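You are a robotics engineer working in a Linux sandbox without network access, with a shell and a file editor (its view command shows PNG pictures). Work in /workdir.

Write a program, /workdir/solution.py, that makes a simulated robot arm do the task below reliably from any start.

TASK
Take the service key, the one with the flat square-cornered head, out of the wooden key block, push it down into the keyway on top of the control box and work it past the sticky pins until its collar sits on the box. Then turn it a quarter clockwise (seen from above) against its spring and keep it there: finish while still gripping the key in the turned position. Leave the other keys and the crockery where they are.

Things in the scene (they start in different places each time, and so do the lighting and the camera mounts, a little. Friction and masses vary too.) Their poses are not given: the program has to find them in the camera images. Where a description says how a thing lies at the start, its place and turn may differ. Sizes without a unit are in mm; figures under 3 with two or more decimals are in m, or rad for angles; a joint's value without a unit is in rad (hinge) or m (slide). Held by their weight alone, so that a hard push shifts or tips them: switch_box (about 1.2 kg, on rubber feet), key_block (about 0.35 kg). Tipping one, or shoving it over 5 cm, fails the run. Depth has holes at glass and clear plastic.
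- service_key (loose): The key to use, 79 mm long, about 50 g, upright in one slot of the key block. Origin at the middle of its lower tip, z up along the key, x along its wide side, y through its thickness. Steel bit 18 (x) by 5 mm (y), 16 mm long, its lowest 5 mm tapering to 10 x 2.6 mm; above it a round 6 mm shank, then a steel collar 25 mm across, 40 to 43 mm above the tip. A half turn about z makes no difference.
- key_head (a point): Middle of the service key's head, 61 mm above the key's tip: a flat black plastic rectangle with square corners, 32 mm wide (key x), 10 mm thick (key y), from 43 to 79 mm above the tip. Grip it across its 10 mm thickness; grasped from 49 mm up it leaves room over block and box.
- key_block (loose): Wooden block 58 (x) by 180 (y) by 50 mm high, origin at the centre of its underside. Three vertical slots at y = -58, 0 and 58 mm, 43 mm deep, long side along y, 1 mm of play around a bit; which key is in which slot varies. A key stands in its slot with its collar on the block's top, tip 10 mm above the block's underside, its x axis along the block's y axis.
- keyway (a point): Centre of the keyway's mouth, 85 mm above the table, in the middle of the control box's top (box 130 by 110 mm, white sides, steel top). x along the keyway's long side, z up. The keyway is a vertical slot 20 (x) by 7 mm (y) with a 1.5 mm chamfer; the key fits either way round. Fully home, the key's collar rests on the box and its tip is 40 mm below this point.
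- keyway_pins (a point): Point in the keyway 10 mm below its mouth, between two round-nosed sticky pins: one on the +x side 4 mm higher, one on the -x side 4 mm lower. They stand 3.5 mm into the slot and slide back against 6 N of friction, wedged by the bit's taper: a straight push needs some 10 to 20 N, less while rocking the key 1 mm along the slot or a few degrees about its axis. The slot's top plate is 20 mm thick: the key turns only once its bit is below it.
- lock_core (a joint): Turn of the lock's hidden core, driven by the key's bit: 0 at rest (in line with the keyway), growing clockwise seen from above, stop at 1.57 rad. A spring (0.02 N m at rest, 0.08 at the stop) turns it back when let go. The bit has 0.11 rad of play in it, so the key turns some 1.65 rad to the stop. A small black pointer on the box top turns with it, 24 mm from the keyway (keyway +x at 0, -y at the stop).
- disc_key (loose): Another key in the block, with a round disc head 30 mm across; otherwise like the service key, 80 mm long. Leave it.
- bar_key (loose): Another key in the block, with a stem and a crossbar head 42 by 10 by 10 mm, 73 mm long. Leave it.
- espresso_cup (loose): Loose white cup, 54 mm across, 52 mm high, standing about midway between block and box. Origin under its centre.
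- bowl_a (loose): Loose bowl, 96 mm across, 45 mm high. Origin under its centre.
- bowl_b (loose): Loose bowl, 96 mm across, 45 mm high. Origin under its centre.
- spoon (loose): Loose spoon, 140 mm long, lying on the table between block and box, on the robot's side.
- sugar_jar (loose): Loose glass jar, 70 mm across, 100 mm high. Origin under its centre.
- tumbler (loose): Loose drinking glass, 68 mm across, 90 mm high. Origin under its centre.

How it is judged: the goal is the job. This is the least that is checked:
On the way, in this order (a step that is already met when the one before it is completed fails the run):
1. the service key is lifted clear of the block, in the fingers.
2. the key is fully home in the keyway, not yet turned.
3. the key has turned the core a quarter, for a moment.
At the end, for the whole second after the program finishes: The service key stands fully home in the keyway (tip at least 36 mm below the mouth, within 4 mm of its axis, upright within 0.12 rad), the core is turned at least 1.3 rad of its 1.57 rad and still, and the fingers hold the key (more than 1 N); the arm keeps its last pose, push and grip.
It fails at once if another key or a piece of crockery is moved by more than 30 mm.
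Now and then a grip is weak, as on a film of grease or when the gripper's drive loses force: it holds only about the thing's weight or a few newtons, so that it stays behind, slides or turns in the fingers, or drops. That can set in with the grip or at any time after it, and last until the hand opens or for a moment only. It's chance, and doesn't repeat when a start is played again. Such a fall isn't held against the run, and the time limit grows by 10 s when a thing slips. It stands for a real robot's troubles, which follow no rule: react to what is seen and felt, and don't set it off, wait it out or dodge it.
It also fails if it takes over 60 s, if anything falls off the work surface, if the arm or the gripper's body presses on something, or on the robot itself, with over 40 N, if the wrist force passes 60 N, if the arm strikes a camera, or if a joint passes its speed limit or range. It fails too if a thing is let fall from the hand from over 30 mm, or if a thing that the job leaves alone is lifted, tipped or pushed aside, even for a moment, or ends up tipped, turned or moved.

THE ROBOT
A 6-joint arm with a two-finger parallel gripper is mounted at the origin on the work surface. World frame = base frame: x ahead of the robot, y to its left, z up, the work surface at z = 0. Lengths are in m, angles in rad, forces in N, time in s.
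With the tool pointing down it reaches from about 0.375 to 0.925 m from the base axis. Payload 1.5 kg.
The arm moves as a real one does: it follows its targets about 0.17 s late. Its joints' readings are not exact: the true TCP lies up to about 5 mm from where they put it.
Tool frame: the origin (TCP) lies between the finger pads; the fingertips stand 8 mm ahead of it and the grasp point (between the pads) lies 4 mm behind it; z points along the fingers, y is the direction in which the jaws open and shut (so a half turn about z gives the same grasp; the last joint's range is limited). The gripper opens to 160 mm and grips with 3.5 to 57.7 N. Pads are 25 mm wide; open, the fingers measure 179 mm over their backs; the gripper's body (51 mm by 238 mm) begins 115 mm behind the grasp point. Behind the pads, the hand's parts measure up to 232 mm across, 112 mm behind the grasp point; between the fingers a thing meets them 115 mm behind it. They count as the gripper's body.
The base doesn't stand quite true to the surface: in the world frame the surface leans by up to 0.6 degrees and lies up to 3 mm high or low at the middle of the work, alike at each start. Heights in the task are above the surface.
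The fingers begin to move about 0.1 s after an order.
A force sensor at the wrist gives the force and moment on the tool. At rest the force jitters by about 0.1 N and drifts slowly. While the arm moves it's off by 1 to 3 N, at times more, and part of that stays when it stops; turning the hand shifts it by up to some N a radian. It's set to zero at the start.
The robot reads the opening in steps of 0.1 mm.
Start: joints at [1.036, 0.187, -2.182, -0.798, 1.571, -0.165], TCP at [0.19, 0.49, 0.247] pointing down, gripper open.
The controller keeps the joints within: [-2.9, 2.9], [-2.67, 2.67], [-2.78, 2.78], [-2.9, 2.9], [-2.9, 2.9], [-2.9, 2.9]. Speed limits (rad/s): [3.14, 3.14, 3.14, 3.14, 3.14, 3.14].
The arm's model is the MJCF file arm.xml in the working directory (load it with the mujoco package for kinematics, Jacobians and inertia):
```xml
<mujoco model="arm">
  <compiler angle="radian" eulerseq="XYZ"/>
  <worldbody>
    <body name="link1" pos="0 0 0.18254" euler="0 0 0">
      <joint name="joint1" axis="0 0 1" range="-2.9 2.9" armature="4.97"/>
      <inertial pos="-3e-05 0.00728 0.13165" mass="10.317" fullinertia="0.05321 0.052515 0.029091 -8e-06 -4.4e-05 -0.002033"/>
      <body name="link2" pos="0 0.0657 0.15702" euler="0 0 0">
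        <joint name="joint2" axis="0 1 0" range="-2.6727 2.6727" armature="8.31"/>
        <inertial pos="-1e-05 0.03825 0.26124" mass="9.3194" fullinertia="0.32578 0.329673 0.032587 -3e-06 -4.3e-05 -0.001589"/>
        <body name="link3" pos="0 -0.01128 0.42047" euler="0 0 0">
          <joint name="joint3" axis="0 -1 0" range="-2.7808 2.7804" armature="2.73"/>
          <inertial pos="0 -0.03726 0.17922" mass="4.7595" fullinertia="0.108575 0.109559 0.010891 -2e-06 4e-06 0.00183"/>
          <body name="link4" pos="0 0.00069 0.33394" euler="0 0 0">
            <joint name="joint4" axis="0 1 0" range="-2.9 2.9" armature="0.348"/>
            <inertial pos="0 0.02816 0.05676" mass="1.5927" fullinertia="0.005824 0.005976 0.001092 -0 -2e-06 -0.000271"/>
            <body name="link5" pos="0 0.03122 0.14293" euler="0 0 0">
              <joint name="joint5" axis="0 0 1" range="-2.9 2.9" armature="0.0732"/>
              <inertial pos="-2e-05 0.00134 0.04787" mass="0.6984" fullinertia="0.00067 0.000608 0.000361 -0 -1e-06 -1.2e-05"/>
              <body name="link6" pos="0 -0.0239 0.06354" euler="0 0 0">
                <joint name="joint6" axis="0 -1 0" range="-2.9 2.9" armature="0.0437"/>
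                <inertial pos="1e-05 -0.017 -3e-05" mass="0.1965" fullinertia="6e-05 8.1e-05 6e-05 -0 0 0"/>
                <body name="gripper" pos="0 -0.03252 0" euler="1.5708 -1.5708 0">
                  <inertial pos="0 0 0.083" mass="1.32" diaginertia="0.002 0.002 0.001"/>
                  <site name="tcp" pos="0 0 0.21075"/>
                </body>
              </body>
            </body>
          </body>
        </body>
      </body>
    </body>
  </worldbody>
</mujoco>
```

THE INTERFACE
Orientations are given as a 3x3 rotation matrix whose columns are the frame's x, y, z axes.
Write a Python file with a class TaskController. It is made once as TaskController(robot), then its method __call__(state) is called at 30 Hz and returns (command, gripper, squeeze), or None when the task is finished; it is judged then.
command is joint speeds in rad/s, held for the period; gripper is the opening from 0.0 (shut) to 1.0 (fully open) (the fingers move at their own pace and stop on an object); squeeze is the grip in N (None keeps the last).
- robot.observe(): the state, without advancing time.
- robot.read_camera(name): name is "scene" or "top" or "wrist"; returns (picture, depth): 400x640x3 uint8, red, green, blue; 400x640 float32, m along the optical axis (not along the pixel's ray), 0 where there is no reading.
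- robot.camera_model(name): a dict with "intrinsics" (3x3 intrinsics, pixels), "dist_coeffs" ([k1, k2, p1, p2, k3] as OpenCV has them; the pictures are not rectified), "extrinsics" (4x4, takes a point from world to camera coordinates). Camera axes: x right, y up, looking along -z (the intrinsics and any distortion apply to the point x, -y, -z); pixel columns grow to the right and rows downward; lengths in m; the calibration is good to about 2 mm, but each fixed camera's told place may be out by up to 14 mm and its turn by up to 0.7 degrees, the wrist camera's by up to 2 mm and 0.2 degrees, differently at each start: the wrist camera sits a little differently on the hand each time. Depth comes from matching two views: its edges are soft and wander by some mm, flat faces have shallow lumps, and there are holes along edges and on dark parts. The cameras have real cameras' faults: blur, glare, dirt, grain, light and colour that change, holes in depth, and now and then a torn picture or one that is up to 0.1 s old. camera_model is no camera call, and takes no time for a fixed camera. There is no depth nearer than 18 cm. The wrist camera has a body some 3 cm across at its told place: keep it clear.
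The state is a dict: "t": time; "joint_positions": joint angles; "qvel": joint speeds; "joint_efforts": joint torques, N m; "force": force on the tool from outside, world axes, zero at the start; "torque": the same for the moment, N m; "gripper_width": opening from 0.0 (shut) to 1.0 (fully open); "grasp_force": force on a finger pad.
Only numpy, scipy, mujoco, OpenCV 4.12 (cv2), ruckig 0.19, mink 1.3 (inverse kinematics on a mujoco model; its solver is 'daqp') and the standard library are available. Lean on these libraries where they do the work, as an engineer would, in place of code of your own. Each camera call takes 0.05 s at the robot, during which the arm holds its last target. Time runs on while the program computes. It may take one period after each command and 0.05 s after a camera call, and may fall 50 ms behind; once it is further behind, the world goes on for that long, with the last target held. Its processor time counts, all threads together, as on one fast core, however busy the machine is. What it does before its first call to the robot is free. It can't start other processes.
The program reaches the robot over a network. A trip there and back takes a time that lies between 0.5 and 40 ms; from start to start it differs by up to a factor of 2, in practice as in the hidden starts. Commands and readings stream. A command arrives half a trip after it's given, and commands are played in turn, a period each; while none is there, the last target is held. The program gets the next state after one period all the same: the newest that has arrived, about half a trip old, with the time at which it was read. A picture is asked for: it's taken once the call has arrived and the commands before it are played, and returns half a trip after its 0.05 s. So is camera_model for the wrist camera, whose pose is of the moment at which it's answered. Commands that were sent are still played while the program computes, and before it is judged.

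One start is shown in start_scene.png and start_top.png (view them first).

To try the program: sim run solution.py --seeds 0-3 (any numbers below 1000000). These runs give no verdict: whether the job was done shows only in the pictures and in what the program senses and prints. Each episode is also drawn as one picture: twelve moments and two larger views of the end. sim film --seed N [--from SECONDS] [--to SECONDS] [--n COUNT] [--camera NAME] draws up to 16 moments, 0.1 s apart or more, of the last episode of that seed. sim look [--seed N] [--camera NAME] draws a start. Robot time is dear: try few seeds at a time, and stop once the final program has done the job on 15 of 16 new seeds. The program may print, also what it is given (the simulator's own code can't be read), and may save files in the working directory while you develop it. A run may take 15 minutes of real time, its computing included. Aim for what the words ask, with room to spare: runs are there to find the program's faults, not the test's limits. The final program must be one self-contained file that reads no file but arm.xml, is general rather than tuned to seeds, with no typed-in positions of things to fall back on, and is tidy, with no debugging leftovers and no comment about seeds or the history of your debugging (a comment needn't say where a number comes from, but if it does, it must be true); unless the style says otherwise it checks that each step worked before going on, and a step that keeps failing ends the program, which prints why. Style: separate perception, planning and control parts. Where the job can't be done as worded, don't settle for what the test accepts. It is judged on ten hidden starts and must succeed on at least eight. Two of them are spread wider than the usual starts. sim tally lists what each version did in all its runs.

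View /workdir/start_scene.png

View /workdir/start_top.png

```bash
cd /workdir; ls -la; sim --help; sim run --help; nproc; python -V
```

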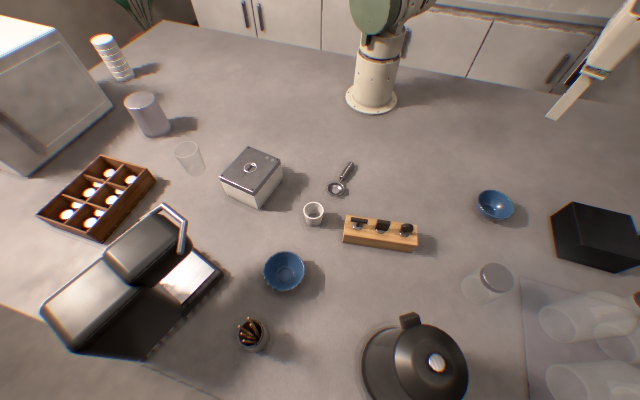

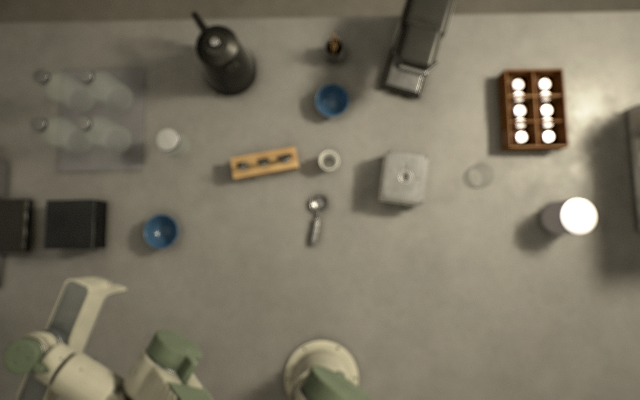

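```text
total 600
drwxr-xr-x  3 agent agent   4096 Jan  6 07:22 .
drwxr-xr-x 23 root  root    4096 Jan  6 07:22 ..
-rw-r--r--  1 agent agent   2090 Jan  1  1970 arm.xml
drwxr-xr-x  2 agent agent   4096 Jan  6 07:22 pics
-rw-r--r--  1 agent agent 286493 Jan  1  1970 start_scene.png
-rw-r--r--  1 agent agent 310528 Jan  1  1970 start_top.png
usage: sim [-h] {run,look,film,tally} ...

positional arguments:
  {run,look,film,tally}

options:
  -h, --help            show this help message and exit
usage: sim run [-h] [--seeds SEEDS] [--film] program

positional arguments:
  program

options:
  -h, --help     show this help message and exit
  --seeds SEEDS
  --film
4
Python 3.13.15
```

```bash
cd /workdir; sim look --help; sim film --help; for s in 1 2 3; do sim look --seed $s; done; sim look --seed 1 --camera wrist; ls pics; sim tally
```

```text
usage: sim look [-h] [--seed SEED] [--camera CAMERA]

options:
  -h, --help       show this help message and exit
  --seed SEED
  --camera CAMERA
usage: sim film [-h] [--seed SEED] [--from START] [--to STOP] [--n N]
                [--camera CAMERA]

options:
  -h, --help       show this help message and exit
  --seed SEED
  --from START
  --to STOP
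  --n N
  --camera CAMERA
picture: /workdir/pics/look_1.png
picture: /workdir/pics/look_2.png
picture: /workdir/pics/look_3.png
picture: /workdir/pics/look_4.png
look_1.png
look_2.png
look_3.png
look_4.png
no runs yet
```

View /workdir/pics/look_1.png

View /workdir/pics/look_2.png

View /workdir/pics/look_3.png

View /workdir/pics/look_4.png

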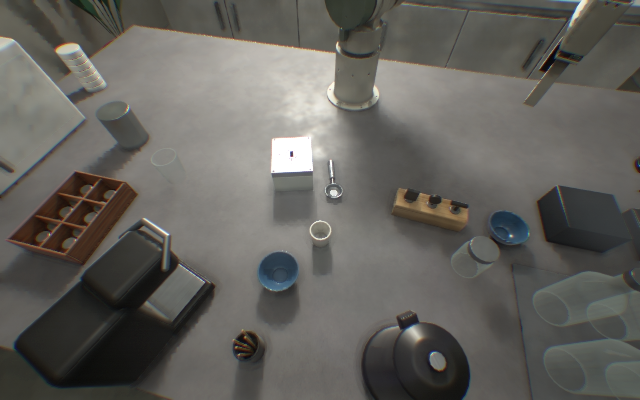

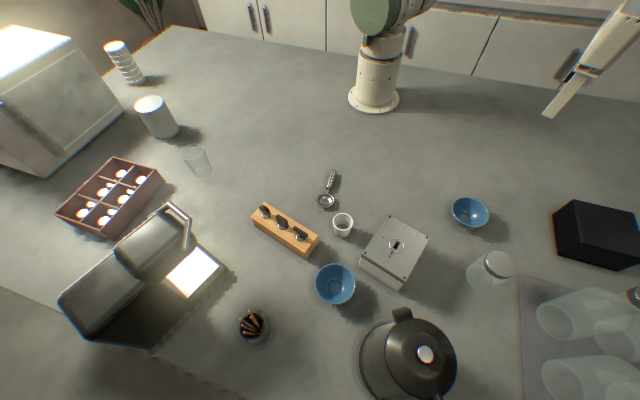

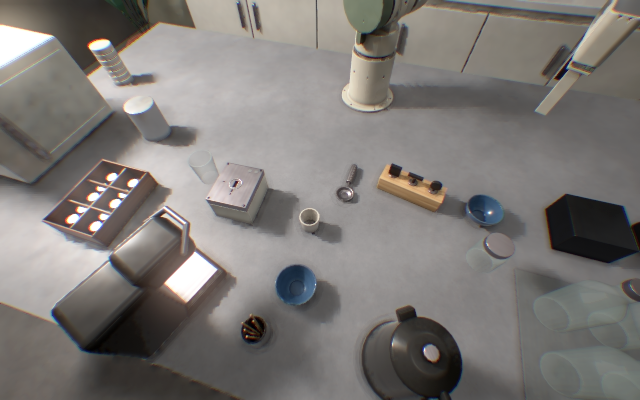

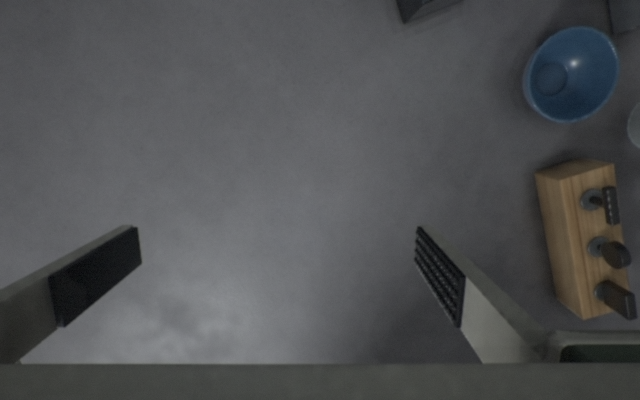

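```bash
cd /workdir; mkdir -p data; cat > probe0.py <<'E'
import numpy as np, pickle, time, os, mujoco
class TaskController:
    def __init__(s, robot): s.r=robot
    def __call__(s, st):
        d={'st':st}
        for c in ('scene','top','wrist'):
            d[c]=[s.r.read_camera(c) for _ in range(3)]; d[c+'_m']=s.r.camera_model(c)
        print(os.getcwd(), [k for k in dir(s.r) if k[0]!='_'])
        pickle.dump(d,open('data/p0_%d.pkl'%(time.time()*1000),'wb'))
        return None
E
time sim run probe0.py --seeds 0-5; ls data pics
```

```text
seed 0: ran (1.84 s)
  peaks (forces smoothed over 0.04 s; joint_speed as a share of its limit): {'wrist_N': 0.12, 'joint_speed': 0.0}
  printed:
    /workdir ['PlanningError', 'camera_model', 'observe', 'read_camera']
seed 1: ran (1.85 s)
  peaks (forces smoothed over 0.04 s; joint_speed as a share of its limit): {'wrist_N': 0.12, 'joint_speed': 0.0}
  printed:
    /workdir ['PlanningError', 'camera_model', 'observe', 'read_camera']
seed 2: ran (1.87 s)
  peaks (forces smoothed over 0.04 s; joint_speed as a share of its limit): {'wrist_N': 0.12, 'joint_speed': 0.0}
  printed:
    /workdir ['PlanningError', 'camera_model', 'observe', 'read_camera']
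seed 3: ran (1.85 s)
  peaks (forces smoothed over 0.04 s; joint_speed as a share of its limit): {'wrist_N': 0.12, 'joint_speed': 0.0}
  printed:
    /workdir ['PlanningError', 'camera_model', 'observe', 'read_camera']
seed 4: ran (1.87 s)
  peaks (forces smoothed over 0.04 s; joint_speed as a share of its limit): {'wrist_N': 0.12, 'joint_speed': 0.0}
  printed:
    /workdir ['PlanningError', 'camera_model', 'observe', 'read_camera']
seed 5: ran (1.85 s)
  peaks (forces smoothed over 0.04 s; joint_speed as a share of its limit): {'wrist_N': 0.12, 'joint_speed': 0.0}
  printed:
    /workdir ['PlanningError', 'camera_model', 'observe', 'read_camera']
6 run
data:
p0_1799220224442.pkl
p0_1799220224619.pkl
p0_1799220225292.pkl
p0_1799220226869.pkl
p0_1799220233893.pkl
p0_1799220235807.pkl

pics:
look_1.png
look_2.png
look_3.png
look_4.png

real	0m22.179s
user	0m0.047s
sys	0m0.012s
```

```bash
cd /workdir; cat > a0.py <<'E'
import pickle,glob,numpy as np,cv2,mujoco
np.set_printoptions(precision=4,suppress=True,linewidth=150)
m=mujoco.MjModel.from_xml_path('arm.xml');D=mujoco.MjData(m)
rows=[]
for i,f in enumerate(sorted(glob.glob('data/p0*'))):
    d=pickle.load(open(f,'rb'))
    D.qpos[:]=d['st']['joint_positions'];mujoco.mj_kinematics(m,D)
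    T=np.eye(4);T[:3,:3]=D.site_xmat[0].reshape(3,3);T[:3,3]=D.site_xpos[0]
    if i<2:
        print(d['st']);print(T)
        for c in('scene','top','wrist'):
            M=d[c+'_m'];print(c,M['intrinsics'],M['dist_coeffs'],np.linalg.inv(M['extrinsics']),sep='\n')
    print(np.linalg.inv(T)@np.linalg.inv(d['wrist_m']['extrinsics']))
    if i<3:
        r=[]
        for c in('scene','top','wrist'):
            z=d[c][0][1];lo,hi=np.percentile(z[z>0],[2,98])
            im=cv2.applyColorMap(np.clip((z-lo)/(hi-lo)*255,0,255).astype('u1'),cv2.COLORMAP_TURBO);im[z==0]=0;r.append(im)
        rows.append(np.hstack(r))
cv2.imwrite('pics/d.png',np.vstack(rows))
E
python a0.py
```

View /workdir/pics/d.png

```text
{'t': 0.0, 'joint_positions': array([ 1.0358,  0.1871, -2.1897, -0.7919,  1.5709, -0.1652]), 'qvel': array([-0.0004,  0.0008, -0.0009,  0.0011, -0.0002, -0.0005]), 'joint_efforts': array([ -0.2811, -34.3822,  19.6625,  -4.9927,  -0.0049,  -0.0055]), 'force': array([0., 0., 0.]), 'torque': array([-0.0107,  0.0017,  0.0081]), 'grasp_force': 0.0, 'gripper_width': 0.999887471867967}
[[ 0.3613  0.9324 -0.0073  0.1868]
 [ 0.9323 -0.3614 -0.012   0.4846]
 [-0.0138 -0.0024 -0.9999  0.2417]
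 [ 0.      0.      0.      1.    ]]
scene
[[274.    0.  319.5]
 [  0.  274.  199.5]
 [  0.    0.    1. ]]
[-0.0076  0.0103  0.      0.      0.    ]
[[-0.3058 -0.7948  0.5242  0.9422]
 [ 0.952  -0.2484  0.1788  0.1161]
 [-0.0119  0.5537  0.8326  0.6643]
 [ 0.      0.      0.      1.    ]]
top
[[489.59   0.   316.41]
 [  0.   489.59 177.19]
 [  0.     0.     1.  ]]
[0. 0. 0. 0. 0.]
[[ 0.0235  0.9916 -0.1274  0.3721]
 [-0.9997  0.024   0.0018  0.0038]
 [ 0.0048  0.1273  0.9918  1.397 ]
 [ 0.      0.      0.      1.    ]]
wrist
[[360.3333   0.     320.3333]
 [  0.     360.1667 199.8333]
 [  0.       0.       1.    ]]
[-0.028   0.0185  0.      0.      0.    ]
[[ 0.9324  0.3502  0.0894  0.2366]
 [-0.3614  0.9049  0.2247  0.5449]
 [-0.0022 -0.2418  0.9703  0.4315]
 [ 0.      0.      0.      1.    ]]
[[ 0.      0.9736  0.2284  0.0716]
 [ 1.      0.0001 -0.0003  0.0242]
 [-0.0003  0.2284 -0.9736 -0.1908]
 [ 0.      0.      0.      1.    ]]
{'t': 0.0, 'joint_positions': array([ 1.0359,  0.1871, -2.1897, -0.7919,  1.5709, -0.1652]), 'qvel': array([-0.0003,  0.0002, -0.0005,  0.001 ,  0.0003, -0.0006]), 'joint_efforts': array([ -0.2576, -34.3407,  19.6689,  -5.0242,  -0.0181,  -0.0217]), 'force': array([0., 0., 0.]), 'torque': array([-0.0002,  0.002 ,  0.0015]), 'grasp_force': 0.0, 'gripper_width': 0.999887471867967}
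[[ 0.3613  0.9324 -0.0072  0.1868]
 [ 0.9323 -0.3614 -0.012   0.4846]
 [-0.0138 -0.0024 -0.9999  0.2417]
 [ 0.      0.      0.      1.    ]]
scene
[[274.    0.  319.5]
 [  0.  274.  199.5]
 [  0.    0.    1. ]]
[-0.0076  0.0103  0.      0.      0.    ]
[[-0.3341 -0.7831  0.5245  0.9404]
 [ 0.9425 -0.2718  0.1946  0.1297]
 [-0.0098  0.5594  0.8289  0.6624]
 [ 0.      0.      0.      1.    ]]
top
[[489.59   0.   316.41]
 [  0.   489.59 177.19]
 [  0.     0.     1.  ]]
[0. 0. 0. 0. 0.]
[[ 0.0133  0.9874 -0.1577  0.36  ]
 [-0.9995  0.0175  0.0255  0.0201]
 [ 0.028   0.1573  0.9872  1.3978]
 [ 0.      0.      0.      1.    ]]
wrist
[[360.3333   0.     320.3333]
 [  0.     360.1667 199.8333]
 [  0.       0.       1.    ]]
[-0.028   0.0185  0.      0.      0.    ]
[[ 0.9324  0.3502  0.0894  0.2366]
 [-0.3614  0.9049  0.2247  0.5449]
 [-0.0022 -0.2418  0.9703  0.4315]
 [ 0.      0.      0.      1.    ]]
[[ 0.      0.9736  0.2284  0.0716]
 [ 1.      0.     -0.0002  0.0242]
 [-0.0002  0.2284 -0.9736 -0.1908]
 [ 0.      0.      0.      1.    ]]
[[ 0.      0.9736  0.2284  0.0716]
 [ 1.      0.     -0.0002  0.0242]
 [-0.0002  0.2284 -0.9736 -0.1908]
 [ 0.      0.      0.      1.    ]]
[[-0.      0.9736  0.2284  0.0716]
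 [ 1.      0.0001 -0.0002  0.0242]
 [-0.0002  0.2284 -0.9736 -0.1908]
 [ 0.      0.      0.      1.    ]]
[[-0.      0.9736  0.2285  0.0716]
 [ 1.      0.0001 -0.0002  0.0242]
 [-0.0002  0.2285 -0.9736 -0.1908]
 [ 0.      0.      0.      1.    ]]
[[ 0.      0.9736  0.2284  0.0716]
 [ 1.      0.     -0.0002  0.0242]
 [-0.0002  0.2284 -0.9736 -0.1908]
 [ 0.      0.      0.      1.    ]]
```

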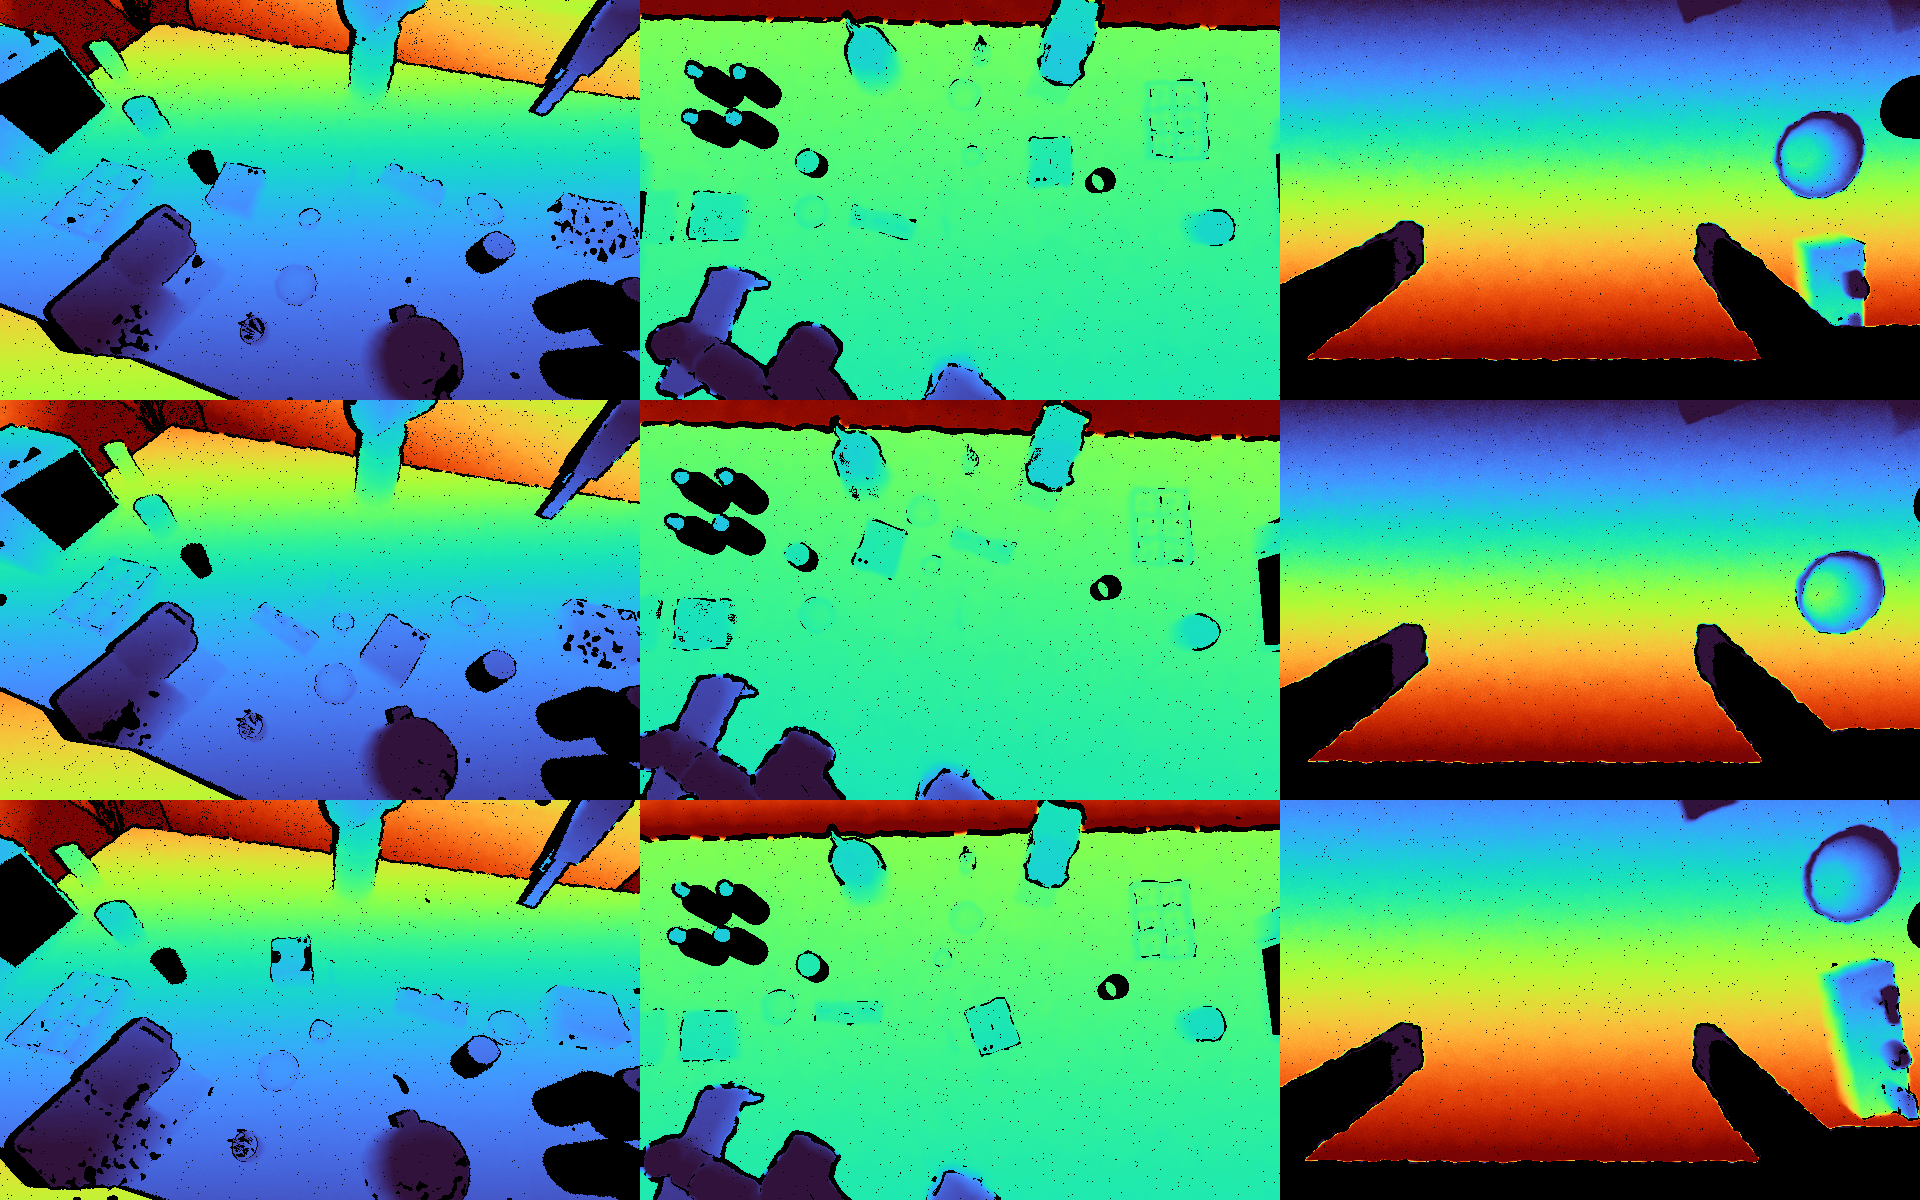

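```bash
cd /workdir; cat > a1.py <<'E'
import pickle,glob,numpy as np,cv2
def cloud(z,M):
    v,u=np.mgrid[:400,:640]
    n=cv2.undistortPoints(np.stack([u,v],-1).reshape(-1,1,2).astype('f4'),M['intrinsics'],np.array(M['dist_coeffs'])).reshape(400,640,2)
    p=np.stack([n[...,0]*z,-n[...,1]*z,-z],-1);T=np.linalg.inv(M['extrinsics'])
    return p@T[:3,:3].T+T[:3,3]
rows=[]
for i,f in enumerate(sorted(glob.glob('data/p0*'))):
    d=pickle.load(open(f,'rb'));r=[]
    for c in('scene','top'):
        im,z=d[c][0];P=cloud(z,d[c+'_m']);ok=(z>0)&(P[...,0]>.2)&(P[...,0]<.95)&(abs(P[...,1])<.55)
        p=P[ok];col=im[ok];s=abs(p[:,2])<.03
        for t in(.015,.008,.004):
            A=np.c_[p[:,:2],np.ones(len(p))];w=np.linalg.lstsq(A[s],p[s,2],rcond=None)[0];h=p[:,2]-A@w;s=abs(h)<t
        print(c,w,h[s].std())
        o=np.argsort(h);H=np.zeros((250,367));C=np.zeros((250,367,3),'u1')
        a=((.95-p[o,0])/.003).astype(int);b=((.55-p[o,1])/.003).astype(int);H[a,b]=h[o]+.01;C[a,b]=col[o][:,::-1]
        r+=[cv2.applyColorMap(np.clip(H/.13*255,0,255).astype('u1'),cv2.COLORMAP_TURBO),C]
    rows.append(np.hstack(r))
cv2.imwrite('pics/d.png',np.vstack(rows))
E
python a1.py
```

View /workdir/pics/d.png

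```text
scene [-0.00207277 -0.00933978 -0.00640853] 0.0016879642556486957
top [-0.00728949 -0.01358941  0.00929977] 0.002142432207165265
scene [-0.00405099  0.00591312 -0.00797289] 0.0016932982281036345
top [-1.75865664e-05 -3.28441924e-03  1.02361418e-02] 0.002140531344844313
scene [-0.00230267  0.00105519 -0.00871292] 0.0016615381619866246
top [-0.00739894  0.00475228  0.00053688] 0.0021400629440252584
scene [-0.01243911  0.00334328  0.01923976] 0.001691108202425446
top [-0.00768197 -0.00294336  0.00417745] 0.0021342572635897686
scene [-0.00937135 -0.01027464  0.00733965] 0.0016880652032028234
top [-0.00627571 -0.00487176  0.00147607] 0.0021311879922798985
scene [-0.01070536 -0.00471286  0.00953893] 0.0016895770297772083
top [-0.00830539 -0.00394852 -0.0089274 ] 0.00215359855952811
```

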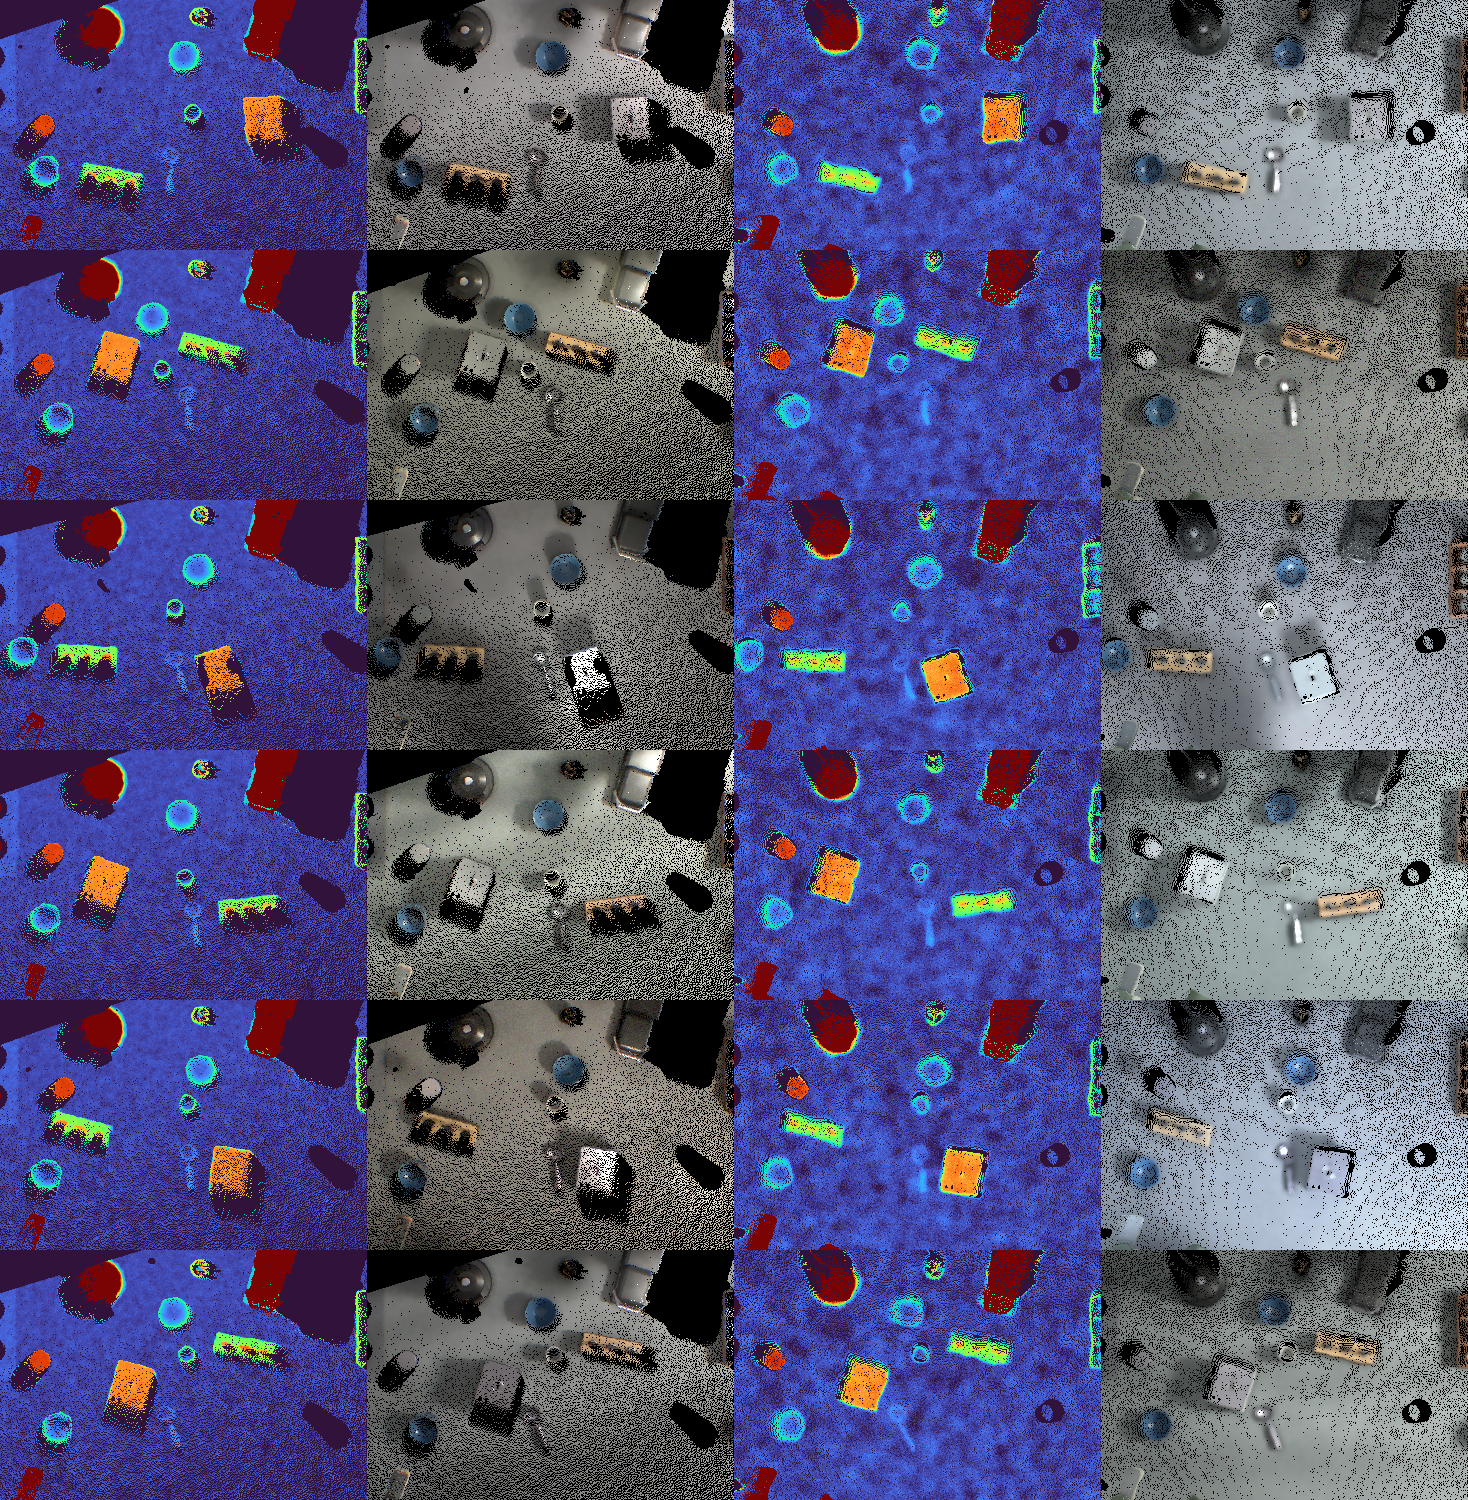

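```bash
cd /workdir; cat > base.py <<'E'
import cv2, mujoco, numpy as np
from scipy import ndimage
from scipy.spatial.transform import Rotation
DT=1/30
def down(yaw):
    c,s=np.cos(yaw),np.sin(yaw); return np.array([[c,s,0],[s,-c,0],[0,0,-1.]])
def rz(a):
    c,s=np.cos(a),np.sin(a); return np.array([[c,-s,0],[s,c,0],[0,0,1.]])
class Kin:
    def __init__(s):
        s.m=mujoco.MjModel.from_xml_path('arm.xml'); s.d=mujoco.MjData(s.m)
    def fk(s,q):
        s.d.qpos[:]=q; mujoco.mj_kinematics(s.m,s.d); return s.d.site_xpos[0].copy(), s.d.site_xmat[0].reshape(3,3).copy()
    def ik(s,p,R,q):
        q=q.copy(); J=np.zeros((6,6))
        for _ in range(50):
            pp,RR=s.fk(q); e=np.r_[p-pp,Rotation.from_matrix(R@RR.T).as_rotvec()]
            if np.abs(e).max()<1e-6: break
            mujoco.mj_comPos(s.m,s.d); mujoco.mj_jacSite(s.m,s.d,J[:3],J[3:],0)
            dq=np.linalg.solve(J.T@J+1e-6*np.eye(6),J.T@e); q+=dq*min(1,.3/np.abs(dq).max())
        return q
def cloud(z,M):
    v,u=np.mgrid[:400,:640]
    n=cv2.undistortPoints(np.stack([u,v],-1).reshape(-1,1,2).astype('f4'),M['intrinsics'],np.array(M['dist_coeffs'])).reshape(400,640,2)
    p=np.stack([n[...,0]*z,-n[...,1]*z,-z],-1);T=np.linalg.inv(M['extrinsics'])
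    return p@T[:3,:3].T+T[:3,3]
CELL=.004;X0,Y0,NX,NY=.2,-.65,200,325
def hmap(z,M):
    P=cloud(z,M)[z>0]; P=P[(P[:,0]>X0)&(P[:,0]<X0+NX*CELL)&(abs(P[:,1])<-Y0)]
    A=np.c_[P[:,:2],np.ones(len(P))];s=abs(P[:,2])<.03
    for t in(.015,.008,.004):
        w=np.linalg.lstsq(A[s][::7],P[s,2][::7],rcond=None)[0];h=P[:,2]-A@w;s=abs(h)<t
    H=np.full((NX,NY),-1.,'f4');np.maximum.at(H,(((P[:,0]-X0)/CELL).astype(int),((P[:,1]-Y0)/CELL).astype(int)),h)
    d,i=ndimage.distance_transform_edt(H<-.5,return_indices=True)
    return np.where(d<2,H[i[0],i[1]],np.nan)
def find(H,size,lo,hi):
    ins=((H>lo)&(H<hi)).astype('f4');out=(~(H>lo-.01)).astype('f4');best=(-9,)
    g=np.arange(-30,31)*CELL;X,Y=np.meshgrid(g,g,indexing='ij')
    for a in np.arange(-90,90,5)*np.pi/180:
        d=np.maximum(abs(X*np.cos(a)+Y*np.sin(a))-size[0]/2,abs(-X*np.sin(a)+Y*np.cos(a))-size[1]/2)
        k1=(d<-.002).astype('f4');k2=((d>.004)&(d<.018)).astype('f4')
        S=cv2.filter2D(ins,-1,k1/k1.sum())+cv2.filter2D(out,-1,k2/k2.sum())-1
        i,j=np.unravel_index(S.argmax(),S.shape)
        if S[i,j]>best[0]:best=(S[i,j],X0+(i+.5)*CELL,Y0+(j+.5)*CELL,a)
    return best
E
cat > probe1.py <<'E'
import sys; sys.path.insert(0,'/workdir')
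from base import *
import pickle,time
class TaskController:
    def __init__(s, robot): s.r=robot; s.k=Kin(); s.g=s.run(); s.log=[]; s.grip=1.0; s.q=None; s.views={}
    def __call__(s, st):
        s.st=st
        if s.q is None: s.q=st['joint_positions'].copy()
        q=next(s.g,None)
        if q is None: return None
        v=(q-s.q)/DT; s.q=q; s.log.append((st,q)); return v,s.grip,30
    def move(s,p,R,T):
        p0,R0=s.k.fk(s.q); w=Rotation.from_matrix(R@R0.T).as_rotvec(); n=int(T/DT)
        for i in range(1,n+1):
            x=i/n; a=x**3*(10-15*x+6*x*x)
            yield s.k.ik(p0+a*(p-p0),Rotation.from_rotvec(a*w).as_matrix()@R0,s.q)
        for i in range(15): yield s.q
    def snap(s,n):
        s.views[n]=dict(fr=[s.r.read_camera('wrist') for _ in range(2)],m=s.r.camera_model('wrist'),st=s.r.observe())
    def run(s):
        im,z=s.r.read_camera('top');H=hmap(z,s.r.camera_model('top'))
        box=find(H,(.13,.11),.07,.1);blk=find(H,(.058,.18),.035,.09);print(box,blk,np.nanmax(H[130:,100:250]))
        s.views['c']=(box,blk,H)
        b=np.array([blk[1],blk[2],0]);R=rz(blk[3])
        p,_=s.k.fk(s.q)
        s.grip=1
        yield from s.move(b+R@[-.19,0,.2],down(blk[3]),2.); s.snap('blk_side')
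        yield from s.move(b+R@[-.12,-.03,.17],down(blk[3]+np.pi/2),1.7); s.snap('blk_side2')
        s.grip=.4
        yield from s.move(b+R@[0,0,.15],down(blk[3]+np.pi/2),1.2); s.snap('blk_top')
        b=np.array([box[1],box[2],0]);R=rz(box[3])
        yield from s.move(s.k.fk(s.q)[0]+[0,0,.05],down(blk[3]+np.pi/2),.6)
        yield from s.move(b+R@[-.03,0,.2],down(box[3]),2); s.snap('box_hi')
        yield from s.move(b+R@[-.03,0,.12],down(box[3]),1); s.snap('box_lo')
        s.grip=.0
        yield from s.move(b+R@[0,0,.17],down(box[3]),1); s.snap('box_closed')
        pickle.dump((s.views,s.log),open('data/p1_%d.pkl'%(time.time()*1000),'wb'))
E
cat > a2.py <<'E'
from base import *
import pickle,glob,time
for f in sorted(glob.glob('data/p0*')):
    d=pickle.load(open(f,'rb'))
    for c in('top','scene'):
        t=time.process_time();H=hmap(d[c][0][1],d[c+'_m']);print(c,np.round(find(H,(.13,.11),.07,.1),3),np.round(find(H,(.058,.18),.035,.09),3),time.process_time()-t)
    H=hmap(d['top'][0][1],d['top_m'])
    for lv in (.15,.2,.25,.3,.35):
        L,n=ndimage.label(H>lv)
        print(lv,[(round(X0+s[0].start*CELL,2),round(Y0+s[1].start*CELL,2),round(Y0+s[1].stop*CELL,2)) for s in ndimage.find_objects(L) if s[0].start>60 and s[0].stop-s[0].start>3])
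E
python a2.py
```

```text
top [ 0.946  0.59  -0.252  0.   ] [ 0.912  0.418  0.204 -0.262] 0.8014254330000001
scene [0.961 0.414 0.648 0.   ] [ 0.748  0.418  0.216 -0.175] 0.7991142769999999
0.15 [(0.64, 0.54, 0.61), (0.76, 0.53, 0.58), (0.77, -0.36, -0.2), (0.8, 0.18, 0.31)]
0.2 [(0.64, 0.54, 0.59), (0.76, 0.53, 0.58), (0.77, -0.33, -0.21), (0.82, 0.21, 0.28), (0.95, -0.29, -0.25)]
0.25 []
0.3 []
0.35 []
top [ 0.918  0.65   0.196 -0.349] [ 0.916  0.67  -0.084 -0.262] 0.8356894480000001
scene [ 0.86   0.626  0.204 -0.262] [ 0.872  0.65  -0.08  -0.262] 0.7352025719999999
0.15 [(0.65, 0.55, 0.61), (0.77, 0.55, 0.61), (0.78, -0.36, -0.19), (0.81, 0.2, 0.32)]
0.2 [(0.65, 0.55, 0.59), (0.77, 0.55, 0.59), (0.78, -0.31, -0.19), (0.83, 0.21, 0.3), (0.92, -0.31, -0.3), (0.94, -0.27, -0.25), (0.95, -0.33, -0.31)]
0.25 []
0.3 []
0.35 []
top [ 0.935  0.418 -0.084  0.349] [0.948 0.466 0.308 0.   ] 0.7132170950000001
scene [0.912 0.422 0.648 0.   ] [ 0.754  0.486  0.292 -0.087] 0.727622717
0.15 [(0.62, 0.56, 0.63), (0.74, 0.56, 0.63), (0.76, -0.34, -0.18), (0.79, 0.21, 0.34)]
0.2 [(0.62, 0.56, 0.61), (0.74, 0.56, 0.61), (0.76, -0.31, -0.18), (0.81, 0.22, 0.32), (0.92, -0.31, -0.3), (0.93, -0.26, -0.21)]
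0.25 []
0.3 []
0.35 []
top [ 0.957  0.57   0.244 -0.349] [ 0.942  0.49  -0.196  0.087] 0.7106008589999995
scene [0.854 0.418 0.648 0.   ] [ 0.769  0.478 -0.196  0.175] 0.7200195210000002
0.15 [(0.65, 0.55, 0.6), (0.77, -0.36, -0.19), (0.77, 0.55, 0.6), (0.81, 0.18, 0.32)]
0.2 [(0.65, 0.55, 0.6), (0.77, -0.34, -0.19), (0.77, 0.55, 0.6), (0.82, 0.21, 0.28)]
0.25 []
0.3 []
0.35 []
top [ 0.925  0.434 -0.132 -0.175] [ 0.931  0.566  0.312 -0.262] 0.7001930739999995
scene [0.816 0.418 0.648 0.   ] [ 0.732  0.566  0.308 -0.262] 0.8837811459999987
0.15 [(0.64, 0.54, 0.61), (0.76, 0.54, 0.61), (0.76, -0.37, -0.2), (0.79, -0.31, -0.3), (0.79, 0.19, 0.31)]
0.2 [(0.64, 0.54, 0.59), (0.76, 0.54, 0.59), (0.76, -0.33, -0.2), (0.82, 0.2, 0.29), (0.93, -0.3, -0.25)]
0.25 []
0.3 []
0.35 []
top [ 0.945  0.542  0.16  -0.349] [ 0.902  0.654 -0.188 -0.262] 1.136333626999999
scene [0.896 0.41  0.648 0.   ] [ 0.805  0.654 -0.184 -0.175] 0.9870364330000001
0.15 [(0.63, 0.55, 0.61), (0.76, -0.37, -0.19), (0.76, 0.54, 0.6), (0.8, 0.19, 0.31)]
0.2 [(0.63, 0.55, 0.6), (0.76, -0.32, -0.19), (0.76, 0.54, 0.59), (0.81, 0.2, 0.29), (0.9, -0.34, -0.27), (0.91, -0.33, -0.31)]
0.25 []
0.3 []
0.35 []
```

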